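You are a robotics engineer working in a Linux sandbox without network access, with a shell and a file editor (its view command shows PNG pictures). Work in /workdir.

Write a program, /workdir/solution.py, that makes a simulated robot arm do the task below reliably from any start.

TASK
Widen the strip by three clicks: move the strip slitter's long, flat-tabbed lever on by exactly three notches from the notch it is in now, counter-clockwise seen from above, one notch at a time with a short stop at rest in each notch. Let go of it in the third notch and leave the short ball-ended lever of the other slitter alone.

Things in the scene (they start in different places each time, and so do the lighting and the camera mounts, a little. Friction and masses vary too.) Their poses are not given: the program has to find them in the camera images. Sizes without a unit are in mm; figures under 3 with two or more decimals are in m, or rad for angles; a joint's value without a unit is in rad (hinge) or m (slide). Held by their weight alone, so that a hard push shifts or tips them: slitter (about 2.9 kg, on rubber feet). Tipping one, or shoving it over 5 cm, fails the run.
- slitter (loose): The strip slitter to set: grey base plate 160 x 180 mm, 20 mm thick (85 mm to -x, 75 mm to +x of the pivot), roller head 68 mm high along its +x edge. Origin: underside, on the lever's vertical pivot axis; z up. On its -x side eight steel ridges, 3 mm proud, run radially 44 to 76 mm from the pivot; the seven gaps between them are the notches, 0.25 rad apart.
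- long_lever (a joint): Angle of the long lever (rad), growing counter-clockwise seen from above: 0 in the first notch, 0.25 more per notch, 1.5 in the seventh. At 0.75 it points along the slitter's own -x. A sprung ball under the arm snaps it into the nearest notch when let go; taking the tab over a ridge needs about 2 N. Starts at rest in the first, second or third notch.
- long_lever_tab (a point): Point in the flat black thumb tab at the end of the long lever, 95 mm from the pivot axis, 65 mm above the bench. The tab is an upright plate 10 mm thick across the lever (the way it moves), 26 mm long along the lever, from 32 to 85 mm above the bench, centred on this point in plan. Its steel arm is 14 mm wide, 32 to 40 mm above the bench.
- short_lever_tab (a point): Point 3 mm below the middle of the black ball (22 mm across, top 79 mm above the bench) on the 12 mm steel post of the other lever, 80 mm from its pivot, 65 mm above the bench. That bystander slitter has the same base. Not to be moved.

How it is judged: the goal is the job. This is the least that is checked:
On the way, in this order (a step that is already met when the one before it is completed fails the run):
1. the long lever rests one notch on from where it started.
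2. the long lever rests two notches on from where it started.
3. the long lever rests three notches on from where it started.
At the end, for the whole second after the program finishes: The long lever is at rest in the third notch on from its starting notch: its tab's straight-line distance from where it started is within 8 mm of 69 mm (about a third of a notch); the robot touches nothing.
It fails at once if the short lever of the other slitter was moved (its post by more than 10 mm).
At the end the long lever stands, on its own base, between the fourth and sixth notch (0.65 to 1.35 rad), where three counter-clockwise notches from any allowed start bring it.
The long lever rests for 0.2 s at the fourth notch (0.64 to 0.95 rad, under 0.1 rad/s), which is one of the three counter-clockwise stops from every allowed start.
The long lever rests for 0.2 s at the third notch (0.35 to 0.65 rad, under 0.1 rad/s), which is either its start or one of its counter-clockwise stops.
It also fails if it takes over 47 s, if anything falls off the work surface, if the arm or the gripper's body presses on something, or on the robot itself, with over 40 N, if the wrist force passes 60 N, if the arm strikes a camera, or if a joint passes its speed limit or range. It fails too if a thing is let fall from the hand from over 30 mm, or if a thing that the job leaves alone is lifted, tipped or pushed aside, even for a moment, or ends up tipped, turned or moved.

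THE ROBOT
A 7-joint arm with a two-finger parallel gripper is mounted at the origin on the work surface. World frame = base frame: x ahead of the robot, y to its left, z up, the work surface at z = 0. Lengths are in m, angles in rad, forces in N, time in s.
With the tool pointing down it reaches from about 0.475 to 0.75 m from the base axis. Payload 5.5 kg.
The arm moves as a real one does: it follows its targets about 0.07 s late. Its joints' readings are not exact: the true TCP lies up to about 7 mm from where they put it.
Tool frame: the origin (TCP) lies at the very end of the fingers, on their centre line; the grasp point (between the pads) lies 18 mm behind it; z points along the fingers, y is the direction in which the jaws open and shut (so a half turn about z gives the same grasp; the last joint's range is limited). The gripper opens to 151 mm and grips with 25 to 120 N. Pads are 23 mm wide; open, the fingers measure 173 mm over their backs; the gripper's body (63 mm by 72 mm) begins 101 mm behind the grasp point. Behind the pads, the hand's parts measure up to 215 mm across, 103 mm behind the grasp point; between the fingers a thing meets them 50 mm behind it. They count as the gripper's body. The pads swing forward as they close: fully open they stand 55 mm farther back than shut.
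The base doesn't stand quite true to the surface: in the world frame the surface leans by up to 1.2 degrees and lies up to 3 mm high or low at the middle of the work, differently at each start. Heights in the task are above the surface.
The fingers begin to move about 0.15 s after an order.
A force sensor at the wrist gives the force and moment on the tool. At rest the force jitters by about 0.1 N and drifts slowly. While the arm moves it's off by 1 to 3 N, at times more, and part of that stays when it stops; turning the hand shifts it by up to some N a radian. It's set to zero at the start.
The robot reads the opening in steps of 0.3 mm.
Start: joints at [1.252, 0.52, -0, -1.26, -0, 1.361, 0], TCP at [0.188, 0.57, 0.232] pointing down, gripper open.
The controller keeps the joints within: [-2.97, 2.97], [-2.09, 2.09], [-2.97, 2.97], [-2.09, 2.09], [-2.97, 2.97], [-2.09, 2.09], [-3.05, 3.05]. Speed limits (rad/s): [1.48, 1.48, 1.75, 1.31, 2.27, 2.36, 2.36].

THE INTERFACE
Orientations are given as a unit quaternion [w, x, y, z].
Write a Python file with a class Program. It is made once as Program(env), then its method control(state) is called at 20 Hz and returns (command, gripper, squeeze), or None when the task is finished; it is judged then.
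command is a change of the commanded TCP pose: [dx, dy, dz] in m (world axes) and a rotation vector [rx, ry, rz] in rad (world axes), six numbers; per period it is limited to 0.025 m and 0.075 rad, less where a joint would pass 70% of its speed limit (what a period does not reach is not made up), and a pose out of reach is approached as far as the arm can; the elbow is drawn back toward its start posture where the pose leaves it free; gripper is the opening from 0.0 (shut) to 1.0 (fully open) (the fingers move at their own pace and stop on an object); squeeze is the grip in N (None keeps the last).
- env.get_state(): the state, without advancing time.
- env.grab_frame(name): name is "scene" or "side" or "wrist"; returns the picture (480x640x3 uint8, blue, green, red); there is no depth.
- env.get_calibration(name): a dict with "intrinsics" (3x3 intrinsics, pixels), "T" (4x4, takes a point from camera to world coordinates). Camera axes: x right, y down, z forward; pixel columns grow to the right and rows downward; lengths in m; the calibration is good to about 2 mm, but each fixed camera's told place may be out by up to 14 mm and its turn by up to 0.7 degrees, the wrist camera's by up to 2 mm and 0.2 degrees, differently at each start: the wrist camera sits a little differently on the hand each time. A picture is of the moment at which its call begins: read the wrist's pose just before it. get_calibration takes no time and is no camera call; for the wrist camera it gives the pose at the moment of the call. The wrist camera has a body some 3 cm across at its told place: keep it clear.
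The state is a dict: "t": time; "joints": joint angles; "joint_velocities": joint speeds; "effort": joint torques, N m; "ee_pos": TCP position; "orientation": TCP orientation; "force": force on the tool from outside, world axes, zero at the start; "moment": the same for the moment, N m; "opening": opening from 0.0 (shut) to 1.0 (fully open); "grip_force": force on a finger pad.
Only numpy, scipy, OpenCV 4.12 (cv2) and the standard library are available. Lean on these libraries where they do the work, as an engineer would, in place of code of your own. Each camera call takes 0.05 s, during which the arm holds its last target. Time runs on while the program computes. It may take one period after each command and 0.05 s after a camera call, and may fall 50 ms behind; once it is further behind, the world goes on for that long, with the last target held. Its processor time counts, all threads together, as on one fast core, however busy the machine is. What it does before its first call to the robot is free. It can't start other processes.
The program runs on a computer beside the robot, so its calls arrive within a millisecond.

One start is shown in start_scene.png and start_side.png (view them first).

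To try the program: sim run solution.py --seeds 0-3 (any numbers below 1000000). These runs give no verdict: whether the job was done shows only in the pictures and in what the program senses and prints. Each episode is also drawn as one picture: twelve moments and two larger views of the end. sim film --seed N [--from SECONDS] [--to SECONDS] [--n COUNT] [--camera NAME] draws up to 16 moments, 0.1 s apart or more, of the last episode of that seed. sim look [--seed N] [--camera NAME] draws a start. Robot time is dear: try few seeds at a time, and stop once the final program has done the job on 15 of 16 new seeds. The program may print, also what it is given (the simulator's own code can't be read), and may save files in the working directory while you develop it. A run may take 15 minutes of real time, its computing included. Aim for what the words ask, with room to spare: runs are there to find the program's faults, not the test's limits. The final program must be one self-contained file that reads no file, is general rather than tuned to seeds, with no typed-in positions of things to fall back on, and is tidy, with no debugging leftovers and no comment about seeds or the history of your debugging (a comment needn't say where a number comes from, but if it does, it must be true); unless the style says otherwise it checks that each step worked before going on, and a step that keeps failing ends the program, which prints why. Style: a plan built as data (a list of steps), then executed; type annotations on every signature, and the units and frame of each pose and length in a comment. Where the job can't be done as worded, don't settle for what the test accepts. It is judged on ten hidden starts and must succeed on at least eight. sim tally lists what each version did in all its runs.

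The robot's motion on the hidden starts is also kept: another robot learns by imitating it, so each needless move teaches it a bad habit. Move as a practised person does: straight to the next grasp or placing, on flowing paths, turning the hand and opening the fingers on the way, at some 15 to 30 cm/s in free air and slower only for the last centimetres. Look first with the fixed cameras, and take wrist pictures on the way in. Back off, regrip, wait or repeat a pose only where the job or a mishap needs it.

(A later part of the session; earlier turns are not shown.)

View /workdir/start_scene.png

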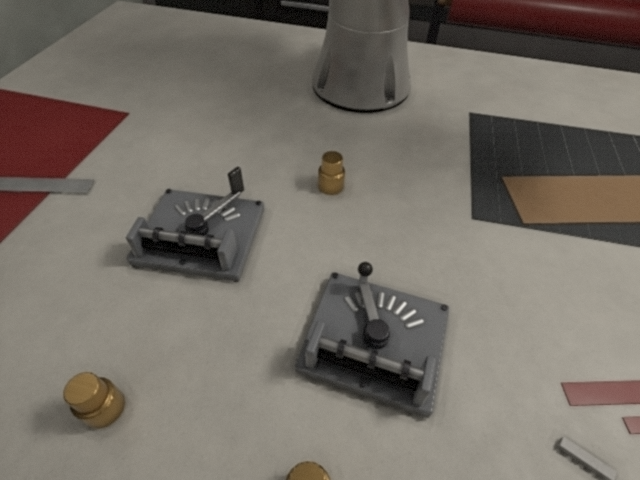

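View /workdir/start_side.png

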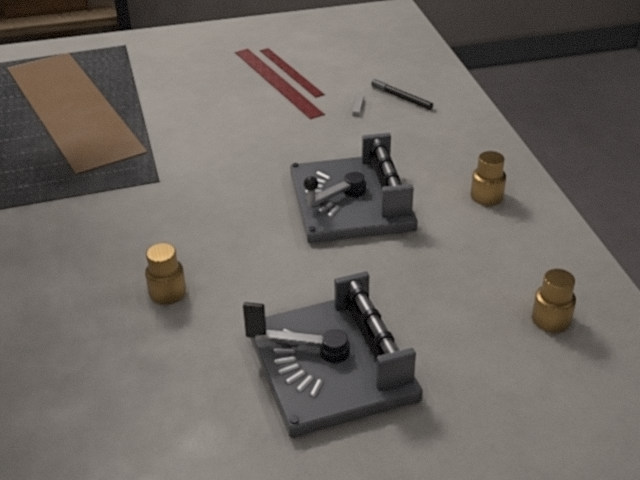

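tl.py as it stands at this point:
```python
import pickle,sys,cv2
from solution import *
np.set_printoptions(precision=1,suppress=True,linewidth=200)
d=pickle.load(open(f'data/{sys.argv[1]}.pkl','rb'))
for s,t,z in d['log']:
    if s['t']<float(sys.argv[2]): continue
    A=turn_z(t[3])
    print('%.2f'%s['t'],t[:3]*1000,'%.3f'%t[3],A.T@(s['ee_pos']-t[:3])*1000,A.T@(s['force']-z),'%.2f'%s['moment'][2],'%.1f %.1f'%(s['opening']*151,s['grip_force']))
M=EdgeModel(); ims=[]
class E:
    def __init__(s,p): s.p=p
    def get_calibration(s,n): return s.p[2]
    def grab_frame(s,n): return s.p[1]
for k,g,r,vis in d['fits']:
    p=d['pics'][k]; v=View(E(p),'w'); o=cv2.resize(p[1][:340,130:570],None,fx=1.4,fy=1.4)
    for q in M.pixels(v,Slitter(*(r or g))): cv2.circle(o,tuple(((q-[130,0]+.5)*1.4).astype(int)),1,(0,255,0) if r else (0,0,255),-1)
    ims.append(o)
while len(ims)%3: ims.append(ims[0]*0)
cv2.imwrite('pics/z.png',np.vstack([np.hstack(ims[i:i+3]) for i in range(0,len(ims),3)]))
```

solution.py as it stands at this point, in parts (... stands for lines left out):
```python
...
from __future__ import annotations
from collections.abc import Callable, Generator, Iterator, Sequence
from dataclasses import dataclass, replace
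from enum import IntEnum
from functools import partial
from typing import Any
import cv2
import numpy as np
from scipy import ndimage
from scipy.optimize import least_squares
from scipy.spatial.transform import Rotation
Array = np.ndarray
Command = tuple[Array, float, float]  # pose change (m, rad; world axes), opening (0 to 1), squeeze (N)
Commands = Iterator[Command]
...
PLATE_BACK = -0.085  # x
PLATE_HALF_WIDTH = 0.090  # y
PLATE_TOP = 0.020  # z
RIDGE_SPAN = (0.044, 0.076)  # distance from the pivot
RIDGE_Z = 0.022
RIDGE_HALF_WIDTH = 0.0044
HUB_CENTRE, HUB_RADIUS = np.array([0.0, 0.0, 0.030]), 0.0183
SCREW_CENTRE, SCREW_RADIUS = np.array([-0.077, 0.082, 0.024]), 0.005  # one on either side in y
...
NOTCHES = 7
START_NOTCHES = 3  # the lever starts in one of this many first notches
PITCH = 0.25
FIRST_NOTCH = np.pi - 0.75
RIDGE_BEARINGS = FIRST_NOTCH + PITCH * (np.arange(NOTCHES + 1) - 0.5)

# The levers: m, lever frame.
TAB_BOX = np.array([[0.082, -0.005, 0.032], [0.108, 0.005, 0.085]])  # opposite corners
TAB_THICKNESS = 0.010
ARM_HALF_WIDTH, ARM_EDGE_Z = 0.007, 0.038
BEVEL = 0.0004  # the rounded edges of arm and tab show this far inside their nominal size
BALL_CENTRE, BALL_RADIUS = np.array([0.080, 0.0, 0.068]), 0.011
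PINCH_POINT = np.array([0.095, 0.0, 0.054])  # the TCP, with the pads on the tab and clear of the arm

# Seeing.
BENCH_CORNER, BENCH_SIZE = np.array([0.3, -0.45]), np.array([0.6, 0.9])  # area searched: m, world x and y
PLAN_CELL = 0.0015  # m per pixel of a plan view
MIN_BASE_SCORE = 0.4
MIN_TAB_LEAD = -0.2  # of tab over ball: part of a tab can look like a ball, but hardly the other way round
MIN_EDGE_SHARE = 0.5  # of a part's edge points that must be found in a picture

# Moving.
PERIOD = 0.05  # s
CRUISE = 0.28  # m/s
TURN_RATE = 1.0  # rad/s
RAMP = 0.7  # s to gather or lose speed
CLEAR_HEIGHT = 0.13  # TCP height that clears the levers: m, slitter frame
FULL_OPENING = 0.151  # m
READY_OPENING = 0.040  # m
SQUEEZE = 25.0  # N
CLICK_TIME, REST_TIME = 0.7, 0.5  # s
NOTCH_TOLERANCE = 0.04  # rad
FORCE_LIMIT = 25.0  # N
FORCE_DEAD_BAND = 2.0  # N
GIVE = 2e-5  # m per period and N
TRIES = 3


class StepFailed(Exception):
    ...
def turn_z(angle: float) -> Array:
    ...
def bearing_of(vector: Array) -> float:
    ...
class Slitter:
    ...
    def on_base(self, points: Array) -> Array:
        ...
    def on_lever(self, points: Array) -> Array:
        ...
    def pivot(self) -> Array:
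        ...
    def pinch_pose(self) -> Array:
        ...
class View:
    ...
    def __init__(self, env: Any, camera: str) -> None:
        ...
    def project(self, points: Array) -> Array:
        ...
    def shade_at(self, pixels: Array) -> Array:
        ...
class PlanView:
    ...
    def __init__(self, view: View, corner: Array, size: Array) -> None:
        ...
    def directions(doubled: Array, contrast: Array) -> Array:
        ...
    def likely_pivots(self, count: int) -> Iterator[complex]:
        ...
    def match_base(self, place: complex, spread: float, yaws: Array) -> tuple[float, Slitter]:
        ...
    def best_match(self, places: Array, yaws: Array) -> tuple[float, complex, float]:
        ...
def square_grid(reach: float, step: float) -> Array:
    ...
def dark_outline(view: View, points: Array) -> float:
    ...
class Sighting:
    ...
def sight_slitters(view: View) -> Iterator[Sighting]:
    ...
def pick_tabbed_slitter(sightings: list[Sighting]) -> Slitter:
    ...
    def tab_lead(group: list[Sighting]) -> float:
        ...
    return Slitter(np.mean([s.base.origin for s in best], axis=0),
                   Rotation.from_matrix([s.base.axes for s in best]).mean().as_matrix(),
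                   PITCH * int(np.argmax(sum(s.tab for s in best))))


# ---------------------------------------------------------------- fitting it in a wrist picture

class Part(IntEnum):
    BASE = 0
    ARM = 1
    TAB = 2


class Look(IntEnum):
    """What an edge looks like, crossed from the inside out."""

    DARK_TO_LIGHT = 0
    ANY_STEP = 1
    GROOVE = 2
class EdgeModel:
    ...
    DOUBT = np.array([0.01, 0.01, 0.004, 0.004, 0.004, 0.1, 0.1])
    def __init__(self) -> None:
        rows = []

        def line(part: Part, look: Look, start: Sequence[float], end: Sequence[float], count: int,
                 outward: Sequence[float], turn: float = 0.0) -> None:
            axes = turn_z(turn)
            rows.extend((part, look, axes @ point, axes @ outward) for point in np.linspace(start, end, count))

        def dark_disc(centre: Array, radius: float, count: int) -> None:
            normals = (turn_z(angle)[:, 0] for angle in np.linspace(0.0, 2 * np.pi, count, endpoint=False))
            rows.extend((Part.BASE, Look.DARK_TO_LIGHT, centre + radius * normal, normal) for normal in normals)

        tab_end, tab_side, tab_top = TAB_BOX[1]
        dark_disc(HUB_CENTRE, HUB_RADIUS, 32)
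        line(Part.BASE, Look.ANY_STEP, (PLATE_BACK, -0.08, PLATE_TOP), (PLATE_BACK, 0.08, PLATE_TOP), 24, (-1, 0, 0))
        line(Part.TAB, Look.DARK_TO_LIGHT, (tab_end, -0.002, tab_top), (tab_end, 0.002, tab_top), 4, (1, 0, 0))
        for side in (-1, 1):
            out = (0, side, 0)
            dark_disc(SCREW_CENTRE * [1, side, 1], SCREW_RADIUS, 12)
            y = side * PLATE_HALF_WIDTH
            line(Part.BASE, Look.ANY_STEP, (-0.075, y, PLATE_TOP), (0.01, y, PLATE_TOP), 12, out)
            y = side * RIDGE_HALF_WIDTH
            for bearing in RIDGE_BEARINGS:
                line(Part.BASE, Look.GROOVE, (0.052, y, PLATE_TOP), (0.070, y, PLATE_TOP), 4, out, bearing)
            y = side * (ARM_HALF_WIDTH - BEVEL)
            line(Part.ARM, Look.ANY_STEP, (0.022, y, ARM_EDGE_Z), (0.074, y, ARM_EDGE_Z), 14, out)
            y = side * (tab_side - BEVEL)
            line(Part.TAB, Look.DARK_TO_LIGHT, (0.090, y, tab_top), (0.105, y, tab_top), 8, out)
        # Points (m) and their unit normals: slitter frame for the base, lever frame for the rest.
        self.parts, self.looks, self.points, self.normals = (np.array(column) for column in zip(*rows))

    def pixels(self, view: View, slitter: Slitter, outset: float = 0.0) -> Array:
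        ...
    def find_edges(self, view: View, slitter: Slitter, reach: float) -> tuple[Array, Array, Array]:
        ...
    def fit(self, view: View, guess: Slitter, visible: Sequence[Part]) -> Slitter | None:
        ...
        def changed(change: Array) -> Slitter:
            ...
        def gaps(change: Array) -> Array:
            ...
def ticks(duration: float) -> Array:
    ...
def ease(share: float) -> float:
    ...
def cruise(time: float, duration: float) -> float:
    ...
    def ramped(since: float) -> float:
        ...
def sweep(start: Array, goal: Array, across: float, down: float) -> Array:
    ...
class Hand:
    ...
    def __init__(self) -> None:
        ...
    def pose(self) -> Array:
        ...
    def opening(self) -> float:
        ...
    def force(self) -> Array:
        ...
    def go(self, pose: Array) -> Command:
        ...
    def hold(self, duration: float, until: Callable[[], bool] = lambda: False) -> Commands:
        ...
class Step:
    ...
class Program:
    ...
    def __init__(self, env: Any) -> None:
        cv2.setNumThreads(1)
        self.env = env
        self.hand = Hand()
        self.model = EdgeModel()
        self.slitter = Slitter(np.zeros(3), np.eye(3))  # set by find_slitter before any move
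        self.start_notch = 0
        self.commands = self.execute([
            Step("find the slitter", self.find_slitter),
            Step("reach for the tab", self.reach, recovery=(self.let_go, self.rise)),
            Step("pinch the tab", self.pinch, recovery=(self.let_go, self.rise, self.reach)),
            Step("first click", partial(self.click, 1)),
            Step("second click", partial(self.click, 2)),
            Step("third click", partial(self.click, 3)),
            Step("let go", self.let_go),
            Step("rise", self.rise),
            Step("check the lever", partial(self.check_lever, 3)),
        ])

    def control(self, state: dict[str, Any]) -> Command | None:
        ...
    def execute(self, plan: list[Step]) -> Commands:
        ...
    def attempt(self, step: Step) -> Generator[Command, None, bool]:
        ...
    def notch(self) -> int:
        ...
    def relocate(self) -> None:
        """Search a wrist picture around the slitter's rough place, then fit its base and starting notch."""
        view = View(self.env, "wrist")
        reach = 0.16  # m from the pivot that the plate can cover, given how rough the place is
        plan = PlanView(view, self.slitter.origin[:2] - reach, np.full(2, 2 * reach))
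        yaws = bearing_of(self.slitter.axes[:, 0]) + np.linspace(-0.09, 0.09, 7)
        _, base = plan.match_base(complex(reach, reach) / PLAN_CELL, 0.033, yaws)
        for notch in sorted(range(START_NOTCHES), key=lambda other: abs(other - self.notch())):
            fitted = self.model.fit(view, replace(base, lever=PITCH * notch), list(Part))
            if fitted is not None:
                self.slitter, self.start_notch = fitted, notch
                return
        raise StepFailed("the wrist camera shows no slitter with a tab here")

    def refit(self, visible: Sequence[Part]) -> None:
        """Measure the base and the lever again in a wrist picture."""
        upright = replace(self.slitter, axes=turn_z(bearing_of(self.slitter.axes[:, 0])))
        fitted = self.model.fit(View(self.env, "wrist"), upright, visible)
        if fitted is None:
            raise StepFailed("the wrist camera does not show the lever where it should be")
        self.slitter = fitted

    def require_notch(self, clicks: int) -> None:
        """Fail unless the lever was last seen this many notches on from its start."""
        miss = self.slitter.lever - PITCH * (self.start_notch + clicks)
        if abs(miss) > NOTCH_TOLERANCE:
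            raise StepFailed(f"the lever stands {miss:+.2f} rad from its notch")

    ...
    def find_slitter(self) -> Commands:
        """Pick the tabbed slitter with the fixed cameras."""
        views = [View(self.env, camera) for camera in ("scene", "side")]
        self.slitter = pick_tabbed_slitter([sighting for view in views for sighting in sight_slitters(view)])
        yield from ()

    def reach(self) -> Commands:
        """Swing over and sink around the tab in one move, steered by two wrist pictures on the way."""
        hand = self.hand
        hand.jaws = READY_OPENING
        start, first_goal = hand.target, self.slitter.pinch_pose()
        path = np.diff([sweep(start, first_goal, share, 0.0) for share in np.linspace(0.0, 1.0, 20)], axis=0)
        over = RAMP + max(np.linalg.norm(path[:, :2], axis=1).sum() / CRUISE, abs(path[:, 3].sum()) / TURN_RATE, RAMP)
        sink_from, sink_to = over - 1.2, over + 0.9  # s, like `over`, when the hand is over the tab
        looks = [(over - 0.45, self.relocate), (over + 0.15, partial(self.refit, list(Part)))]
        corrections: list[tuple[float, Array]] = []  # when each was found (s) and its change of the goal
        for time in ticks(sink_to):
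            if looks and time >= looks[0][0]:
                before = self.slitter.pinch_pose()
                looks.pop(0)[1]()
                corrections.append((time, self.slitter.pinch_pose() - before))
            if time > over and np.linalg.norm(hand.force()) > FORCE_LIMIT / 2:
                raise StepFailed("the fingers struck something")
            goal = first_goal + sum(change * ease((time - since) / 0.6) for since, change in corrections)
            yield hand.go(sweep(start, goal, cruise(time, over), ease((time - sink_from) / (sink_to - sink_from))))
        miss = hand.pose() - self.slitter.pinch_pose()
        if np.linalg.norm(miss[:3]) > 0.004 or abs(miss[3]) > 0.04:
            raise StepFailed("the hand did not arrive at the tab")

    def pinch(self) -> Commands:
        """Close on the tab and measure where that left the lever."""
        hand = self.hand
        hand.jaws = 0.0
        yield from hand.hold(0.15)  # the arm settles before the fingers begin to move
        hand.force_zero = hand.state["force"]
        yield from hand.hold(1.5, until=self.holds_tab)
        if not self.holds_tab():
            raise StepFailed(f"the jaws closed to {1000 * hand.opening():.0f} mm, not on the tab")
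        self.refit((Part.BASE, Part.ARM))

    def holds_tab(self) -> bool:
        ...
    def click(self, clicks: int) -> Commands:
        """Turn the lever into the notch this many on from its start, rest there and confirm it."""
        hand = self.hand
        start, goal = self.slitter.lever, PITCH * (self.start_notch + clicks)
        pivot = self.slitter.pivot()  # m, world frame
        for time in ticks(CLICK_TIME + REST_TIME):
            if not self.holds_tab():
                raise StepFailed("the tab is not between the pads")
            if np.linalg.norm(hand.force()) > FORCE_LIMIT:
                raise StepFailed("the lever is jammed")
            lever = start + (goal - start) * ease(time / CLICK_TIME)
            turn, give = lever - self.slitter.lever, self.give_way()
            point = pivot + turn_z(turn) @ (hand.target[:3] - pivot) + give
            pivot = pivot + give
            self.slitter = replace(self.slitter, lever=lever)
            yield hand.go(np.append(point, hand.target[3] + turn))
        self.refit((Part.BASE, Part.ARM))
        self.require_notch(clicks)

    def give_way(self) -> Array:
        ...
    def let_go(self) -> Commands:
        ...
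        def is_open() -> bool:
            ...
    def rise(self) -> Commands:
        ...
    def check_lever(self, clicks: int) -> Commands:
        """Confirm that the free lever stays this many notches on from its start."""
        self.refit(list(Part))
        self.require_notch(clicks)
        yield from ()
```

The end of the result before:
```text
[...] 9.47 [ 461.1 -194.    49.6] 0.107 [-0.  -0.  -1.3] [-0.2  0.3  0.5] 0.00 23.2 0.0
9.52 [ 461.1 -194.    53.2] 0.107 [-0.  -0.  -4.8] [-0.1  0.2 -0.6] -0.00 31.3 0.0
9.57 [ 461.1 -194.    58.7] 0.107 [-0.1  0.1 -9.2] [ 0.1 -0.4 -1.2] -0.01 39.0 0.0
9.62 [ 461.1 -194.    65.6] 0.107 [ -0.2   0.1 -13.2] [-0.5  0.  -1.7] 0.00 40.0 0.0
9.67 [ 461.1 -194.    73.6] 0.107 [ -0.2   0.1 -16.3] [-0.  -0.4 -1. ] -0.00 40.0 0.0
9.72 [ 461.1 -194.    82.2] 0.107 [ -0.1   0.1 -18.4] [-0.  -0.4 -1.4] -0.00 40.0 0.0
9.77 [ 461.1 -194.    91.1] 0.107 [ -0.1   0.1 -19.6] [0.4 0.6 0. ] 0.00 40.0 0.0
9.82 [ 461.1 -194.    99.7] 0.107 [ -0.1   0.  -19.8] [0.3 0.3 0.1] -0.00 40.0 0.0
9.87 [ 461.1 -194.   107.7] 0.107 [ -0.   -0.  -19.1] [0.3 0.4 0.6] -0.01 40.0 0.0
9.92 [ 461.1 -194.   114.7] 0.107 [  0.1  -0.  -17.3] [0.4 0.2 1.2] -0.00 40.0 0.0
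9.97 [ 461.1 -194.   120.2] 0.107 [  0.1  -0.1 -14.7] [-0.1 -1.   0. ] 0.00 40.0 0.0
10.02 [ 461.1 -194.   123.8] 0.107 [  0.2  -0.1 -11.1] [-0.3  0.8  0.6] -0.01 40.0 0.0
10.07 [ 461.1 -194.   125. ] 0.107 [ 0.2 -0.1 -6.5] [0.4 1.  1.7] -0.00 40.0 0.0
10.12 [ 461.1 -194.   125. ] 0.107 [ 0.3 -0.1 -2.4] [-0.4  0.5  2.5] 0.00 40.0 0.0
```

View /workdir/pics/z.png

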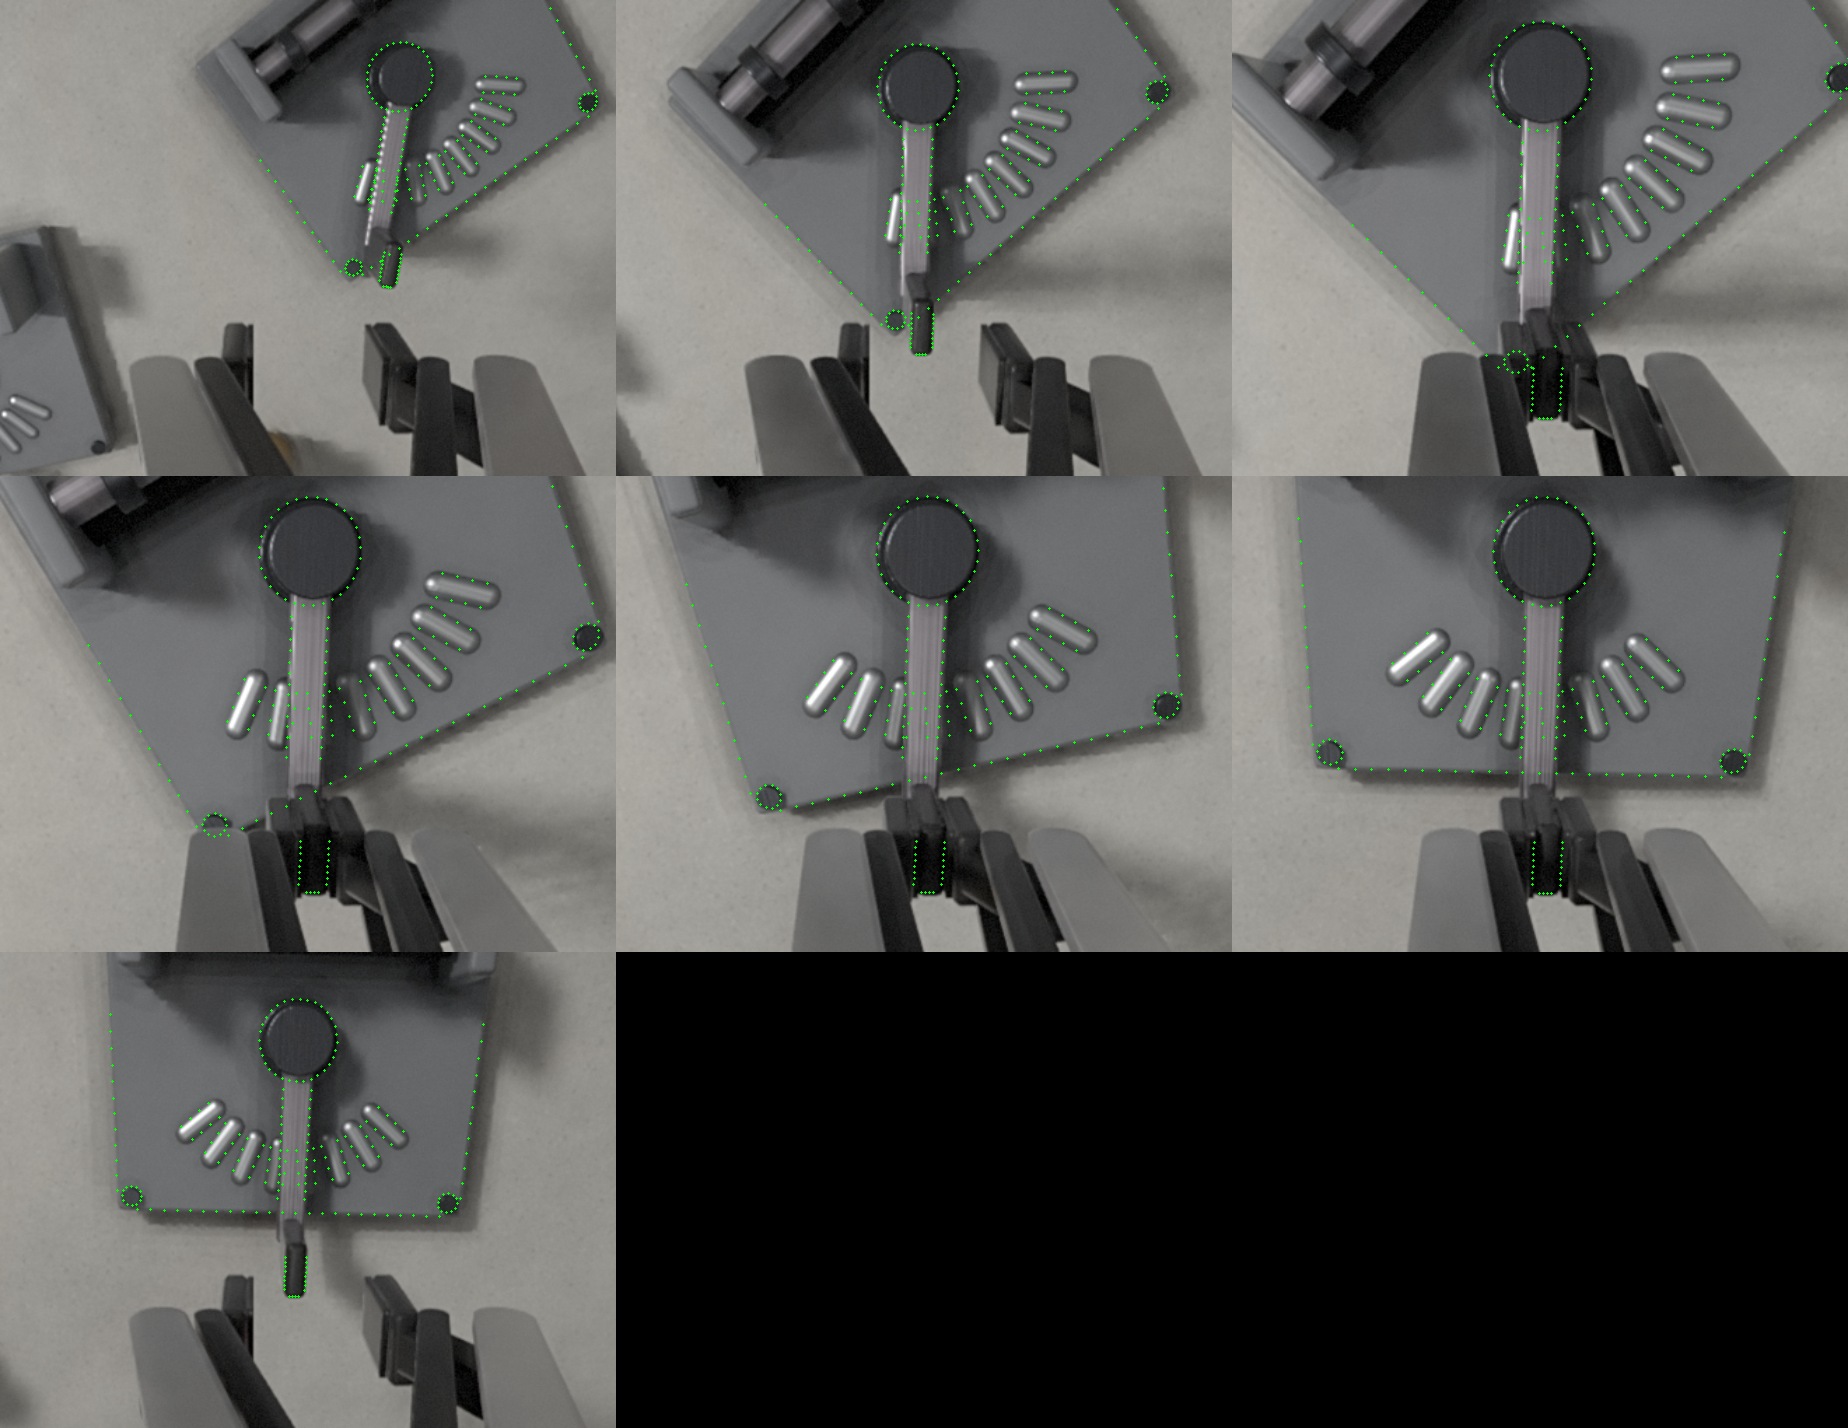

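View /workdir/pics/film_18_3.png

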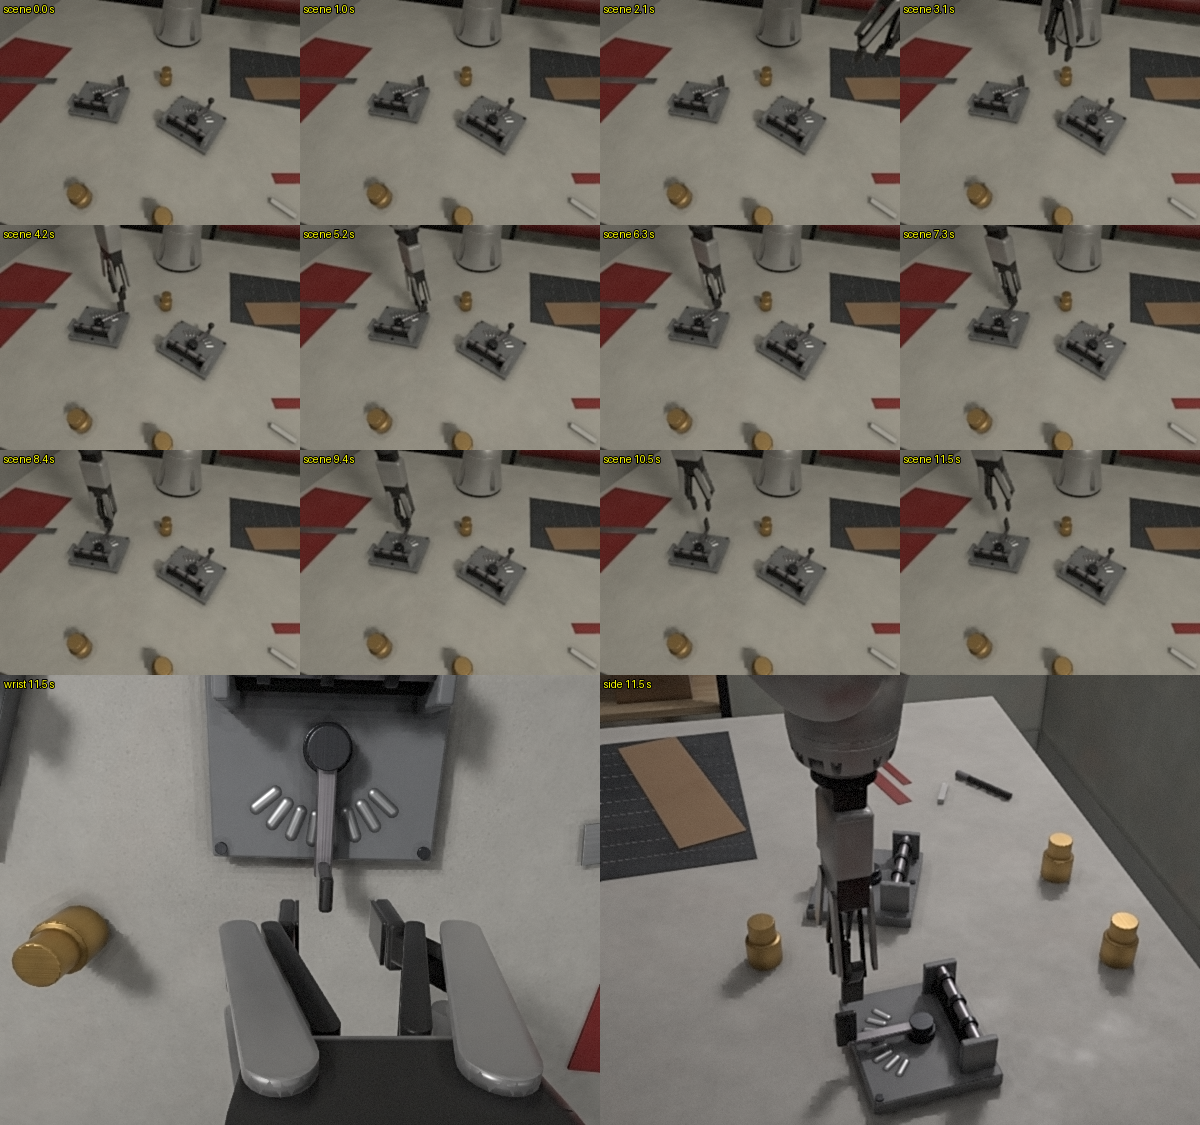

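```bash
cd /workdir; python3 - <<'E'
s=open('solution.py').read()
s=s.replace("MIN_TAB_LEAD = -0.2 ","MIN_TAB_LEAD = -0.25 ")
s=s.replace("np.linalg.norm(miss[:3]) > 0.004","np.linalg.norm(miss[:3]) > 0.006")
s=s.replace("        self.start_notch = 0\n","        self.start_notch: int | None = None  # counted from 0; set by the first wrist picture\n")
s=s.replace("""                self.slitter, self.start_notch = fitted, notch
""","""                self.slitter = fitted
                if self.start_notch is None:
                    self.start_notch = notch
""")
s=s.replace("        yield from ()\n","        yield from ()  # a step without motion\n")
open('solution.py','w').write(s)
E
cat solution.py dbg_tail.py > dbg.py; sim run dbg.py --seeds 4-11 | grep -v drawn
cat > t5.py <<'E'
import pickle,glob
import solution
from solution import *
np.set_printoptions(precision=2,suppress=True,linewidth=200)
M=EdgeModel()
class E:
    def __init__(s,p): s.p=p
    def get_calibration(s,n): return s.p[2]
    def grab_frame(s,n): return s.p[1]
def shares(v,s):
    e,n,f=M.find_edges(v,s,0.002); c=f&(np.abs(((M.pixels(v,s)-e)*n).sum(1))<1.5)
    return np.array([c[M.parts==p].mean() for p in Part])
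for f in sorted(glob.glob('data/r_*')):
    d=pickle.load(open(f,'rb')); S=[]
    for k,g,r,vis in d['fits']:
        if r:
            x=shares(View(E(d['pics'][k]),'w'),Slitter(*r)); x[[p not in vis for p in range(3)]]=np.nan; S.append(x)
    k,g,r,vis=d['fits'][0]; v=View(E(d['pics'][k]),'w')
    solution.MIN_EDGE_SHARE=-1
    wrong=[shares(v,M.fit(v,Slitter(g[0],g[1],g[2]+dl),list(Part)))[1:] for dl in (-.25,.25)]
    F=np.array([s['force']-z for s,t,z in d['log'] if s['grip_force']>5])
    print(f,'min shares',np.nanmin(S,0),'wrong notch',*wrong,'coarse err',(g[0]-r[0])*1000,'1st vs 2nd',(d['fits'][1][2][0]-r[0])*1000,'Fmax',np.abs(F).max(0))
E
python3 t5.py
```

```text
seed 4: ran (10.67 s, 0.23 s of it while the program computed)
  peaks (forces smoothed over 0.04 s; joint_speed as a share of its limit): {'wrist_N': 6.09, 'joint_speed': 0.23}
  printed:
    Done: the lever went from notch 2 to notch 5.
    r_6787_1747 levers [0.242, 0.247, 0.254, 0.497, 0.754, 1.004, 0.997]
    origin shift [-0.3 -0.5 -0.9]
seed 5: ran (11.52 s, 0.22 s of it while the program computed)
  peaks (forces smoothed over 0.04 s; joint_speed as a share of its limit): {'wrist_N': 6.91, 'joint_speed': 0.28}
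  printed:
    Done: the lever went from notch 3 to notch 6.
    r_5534_-1859 levers [0.506, 0.498, 0.495, 0.749, 0.994, 1.25, 1.245]
    origin shift [-0.5  0.2 -1.3]
seed 6: ran (10.63 s, 0.23 s of it while the program computed)
  peaks (forces smoothed over 0.04 s; joint_speed as a share of its limit): {'wrist_N': 5.77, 'joint_speed': 0.24}
  printed:
    Done: the lever went from notch 1 to notch 4.
    r_6202_1597 levers [0.009, 0.001, 0.005, 0.238, 0.494, 0.746, 0.744]
    origin shift [-0.3 -0.8 -0.1]
seed 7: ran (11.34 s, 0.24 s of it while the program computed)
  peaks (forces smoothed over 0.04 s; joint_speed as a share of its limit): {'wrist_N': 8.73, 'joint_speed': 0.27}
  printed:
    Done: the lever went from notch 2 to notch 5.
    r_5880_-1500 levers [0.263, 0.246, 0.233, 0.502, 0.751, 0.998, 0.997]
    origin shift [-1.5 -1.2  0. ]
seed 8: ran (10.24 s, 0.24 s of it while the program computed)
  peaks (forces smoothed over 0.04 s; joint_speed as a share of its limit): {'wrist_N': 6.41, 'joint_speed': 0.26}
  printed:
    Done: the lever went from notch 2 to notch 5.
    r_5894_2070 levers [0.248, 0.252, 0.257, 0.495, 0.732, 0.989, 0.995]
    origin shift [-0.3 -1.8 -0.1]
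seed 9: ran (11.52 s, 0.22 s of it while the program computed)
  peaks (forces smoothed over 0.04 s; joint_speed as a share of its limit): {'wrist_N': 7.0, 'joint_speed': 0.29}
  printed:
    Done: the lever went from notch 2 to notch 5.
    r_6450_-1500 levers [0.238, 0.24, 0.245, 0.492, 0.75, 1.001, 0.991]
    origin shift [-0.4 -0.1  0.7]
seed 10: ran (14.47 s, 0.23 s of it while the program computed)
  peaks (forces smoothed over 0.04 s; joint_speed as a share of its limit): {'wrist_N': 8.46, 'joint_speed': 0.26}
  printed:
    pinch the tab: the wrist camera does not show the lever where it should be
    Done: the lever went from notch 3 to notch 6.
    r_6795_1560 levers [0.502, 0.496, None, 0.495, 0.493, 0.494, 0.714, 1.02, 1.239, 1.251]
    origin shift [-1.9 -1.9 -0.7]
seed 11: ran (10.72 s, 0.23 s of it while the program computed)
  peaks (forces smoothed over 0.04 s; joint_speed as a share of its limit): {'wrist_N': 5.04, 'joint_speed': 0.25}
  printed:
    Done: the lever went from notch 2 to notch 5.
    r_5609_1739 levers [0.255, 0.255, 0.265, 0.501, 0.745, 0.977, 0.994]
    origin shift [-0.5 -1.8  2.9]
8 run
data/r_5534_-1859.pkl min shares [0.83 0.93 1.  ] wrong notch [0.64 0.  ] [0.57 0.  ] coarse err [0.78 2.52 5.76] 1st vs 2nd [-0.47  0.05 -0.18] Fmax [1.7  3.18 6.82]
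data/r_5595_-1800.pkl min shares [0.77 0.68 0.95] wrong notch [0.36 0.1 ] [0.46 0.  ] coarse err [1.58 2.74 4.35] 1st vs 2nd [-0.13 -0.18  0.32] Fmax [3.63 3.2  8.76]
data/r_5609_1739.pkl min shares [0.8  0.82 1.  ] wrong notch [0.57 0.15] [0.57 0.  ] coarse err [-0.28  1.27  6.86] 1st vs 2nd [ 0.56  2.95 -0.26] Fmax [2.42 4.11 5.47]
data/r_5812_1620.pkl min shares [0.66 0.96 1.  ] wrong notch [0.39 0.15] [0.43 0.  ] coarse err [0.58 2.25 1.7 ] 1st vs 2nd [0.22 1.51 0.14] Fmax [2.93 5.13 5.99]
data/r_5880_-1500.pkl min shares [0.71 0.93 1.  ] wrong notch [0.64 0.2 ] [0.5 0. ] coarse err [0.5  1.66 0.57] 1st vs 2nd [-0.35  0.27 -1.23] Fmax [4.49 5.72 8.06]
data/r_5894_2070.pkl min shares [0.8  0.82 1.  ] wrong notch [0.5  0.05] [0.43 0.  ] coarse err [-1.58  0.15  2.3 ] 1st vs 2nd [-0.32  2.09  0.87] Fmax [2.72 6.24 5.57]
data/r_6202_1597.pkl min shares [0.68 0.79 1.  ] wrong notch [0.46 0.05] [0.36 0.  ] coarse err [-1.5  -2.24 -1.33] 1st vs 2nd [-0.65  1.51  2.51] Fmax [2.37 3.22 3.45]
data/r_6450_-1500.pkl min shares [0.76 0.96 1.  ] wrong notch [0.43 0.1 ] [0.46 0.  ] coarse err [-0.15  2.46  0.19] 1st vs 2nd [-0.57  1.47 -1.15] Fmax [2.39 6.22 6.47]
data/r_6787_1747.pkl min shares [0.7  0.79 1.  ] wrong notch [0.39 0.  ] [0.46 0.  ] coarse err [ 0.05 -0.44  1.13] 1st vs 2nd [-0.63 -0.11  0.3 ] Fmax [4.74 3.09 5.39]
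data/r_6795_1560.pkl min shares [0.74 0.61 1.  ] wrong notch [0.46 0.1 ] [0.57 0.  ] coarse err [-0.47  0.03 -0.65] 1st vs 2nd [-0.16 -0.48 -0.29] Fmax [5.21 7.41 6.99]
```

```bash
cd /workdir; python3 tl.py r_6795_1560 99; cat > t6.py <<'E'
import pickle,cv2,numpy as np
ims=[]
for n,ks in (('r_6795_1560',(2,6,7,8)),('r_5609_1739',(4,5)),('r_5894_2070',(4,5))):
    d=pickle.load(open(f'data/{n}.pkl','rb'))
    for k in ks:
        im=d['pics'][d['fits'][k][0]][1]
        ims.append(cv2.resize(cv2.convertScaleAbs(im[20:330,290:410],alpha=1.5),None,fx=3,fy=3,interpolation=cv2.INTER_CUBIC))
cv2.imwrite('pics/z2.png',np.vstack([np.hstack(ims[:4]),np.hstack(ims[4:])]))
E
python3 t6.py
```

View /workdir/pics/z2.png

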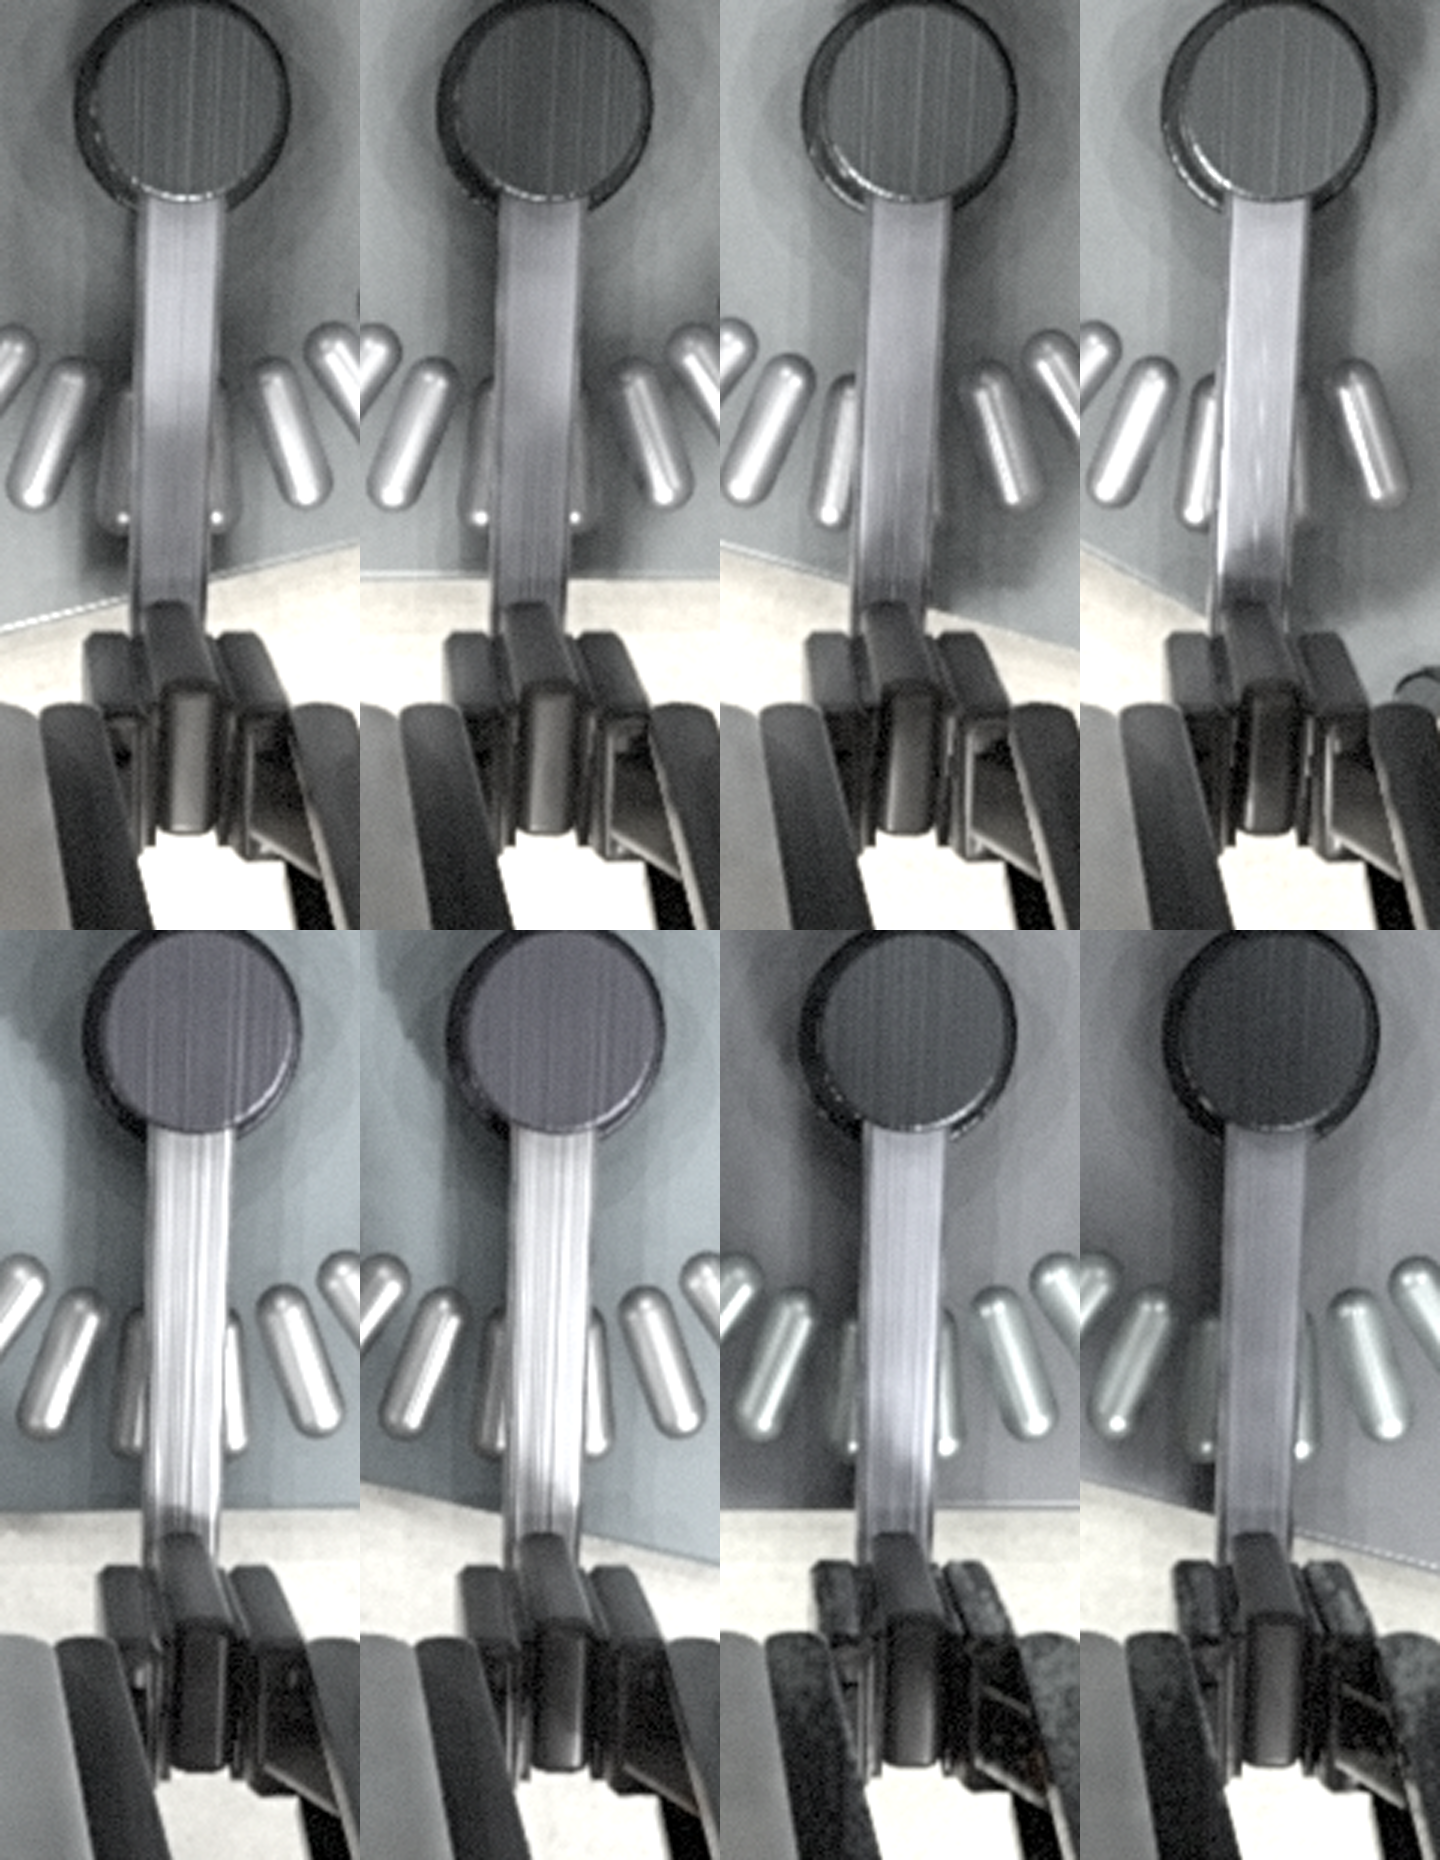

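```bash
cd /workdir; python3 - <<'E'
s=open('solution.py').read()
def R(a,b):
    global s
    assert a in s,a
    s=s.replace(a,b)
R("ARM_HALF_WIDTH, ARM_EDGE_Z = 0.007, 0.038\n","")
R("BEVEL = 0.0004  # the rounded edges of arm and tab show this far inside their nominal size","BEVEL = 0.0004  # the tab's rounded top edges show this far inside its sides")
R("    ARM = 1\n    TAB = 2\n","    TAB = 1\n")
R("""            y = side * (ARM_HALF_WIDTH - BEVEL)
            line(Part.ARM, Look.ANY_STEP, (0.022, y, ARM_EDGE_Z), (0.074, y, ARM_EDGE_Z), 14, out)
""","")
R("lever frame for the rest","lever frame for the tab")
R("class Part(IntEnum):\n",'class Part(IntEnum):\n    """The part of the slitter that an edge belongs to."""\n\n')
R("        self.refit((Part.BASE, Part.ARM))\n","        self.measure_held_lever()\n")
R('''"""Measure the base and the lever again in a wrist picture."""''','''"""Measure the visible parts again in a wrist picture."""''')
R("does not show the lever where","does not show the slitter where")
R("    def require_notch(",'''    def measure_held_lever(self) -> None:
        """Measure the base in a wrist picture, and the lever from where the hand holds the tab."""
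        self.refit([Part.BASE])
        tab = (self.hand.pose()[:3] - self.slitter.origin) @ self.slitter.axes  # m, slitter frame
        self.slitter = replace(self.slitter, lever=bearing_of(tab @ turn_z(FIRST_NOTCH)))

    def require_notch(''')
R("NOTCH_TOLERANCE = 0.04","NOTCH_TOLERANCE = 0.05")
R("MIN_EDGE_SHARE = 0.5 ","MIN_EDGE_SHARE = 0.45 ")
open('solution.py','w').write(s)
E
cat > t7.py <<'E'
import pickle,glob
import solution
from solution import *
np.set_printoptions(precision=3,suppress=True,linewidth=200)
M=EdgeModel()
class E:
    def __init__(s,p): s.p=p
    def get_calibration(s,n): return s.p[2]
    def grab_frame(s,n): return s.p[1]
def shares(v,s):
    e,n,f=M.find_edges(v,s,0.002); c=f&(np.abs(((M.pixels(v,s)-e)*n).sum(1))<1.5)
    return np.array([c[M.parts==p].mean() for p in Part])
solution.MIN_EDGE_SHARE=-1
for f in sorted(glob.glob('data/r_*')):
    d=pickle.load(open(f,'rb')); S=[]; L=[]; W=[]
    for k,g,r,vis in d['fits']:
        v=View(E(d['pics'][k]),'w'); free=2 in vis
        s=M.fit(v,Slitter(*g),list(Part) if free else [Part.BASE]); x=shares(v,s)
        if free:
            L.append(s.lever); W+=[shares(v,M.fit(v,Slitter(g[0],g[1],g[2]+dl),list(Part)))[1] for dl in (-.25,.25)]
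        else:
            st=[q for q,_,_ in d['log'] if q['t']==d['pics'][k][3]][0]; x[1]=np.nan
            L.append(bearing_of((st['ee_pos']-s.origin)@s.axes@turn_z(FIRST_NOTCH)))
        S.append(x)
    print(f,np.nanmin(S,0),'wrong',max(W),np.array(L))
E
python3 t7.py
```

```text
data/r_5534_-1859.pkl [0.839 1.   ] wrong 0.45 [0.503 0.497 0.493 0.749 0.997 1.25  1.242]
data/r_5595_-1800.pkl [0.78 0.95] wrong 0.2 [ 0.005 -0.014 -0.009  0.26   0.512  0.768  0.741]
data/r_5609_1739.pkl [0.798 1.   ] wrong 0.25 [0.253 0.253 0.25  0.483 0.727 0.977 0.993]
data/r_5812_1620.pkl [0.685 1.   ] wrong 0.2 [0.256 0.246 0.245 0.495 0.746 0.995 0.981]
data/r_5880_-1500.pkl [0.756 1.   ] wrong 0.4 [0.263 0.238 0.241 0.505 0.752 0.999 0.993]
data/r_5894_2070.pkl [0.798 1.   ] wrong 0.25 [0.243 0.249 0.253 0.494 0.746 1.007 0.996]
data/r_6202_1597.pkl [0.679 1.   ] wrong 0.35 [ 0.006 -0.    -0.004  0.241  0.497  0.752  0.746]
data/r_6450_-1500.pkl [0.762 1.   ] wrong 0.25 [0.235 0.238 0.237 0.487 0.743 0.995 0.99 ]
data/r_6787_1747.pkl [0.696 1.   ] wrong 0.25 [0.241 0.244 0.246 0.491 0.741 0.988 0.999]
data/r_6795_1560.pkl [0.738 1.   ] wrong 0.55 [0.501 0.5   0.497 0.498 0.495 0.493 0.745 1.023 1.254 1.251]
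```

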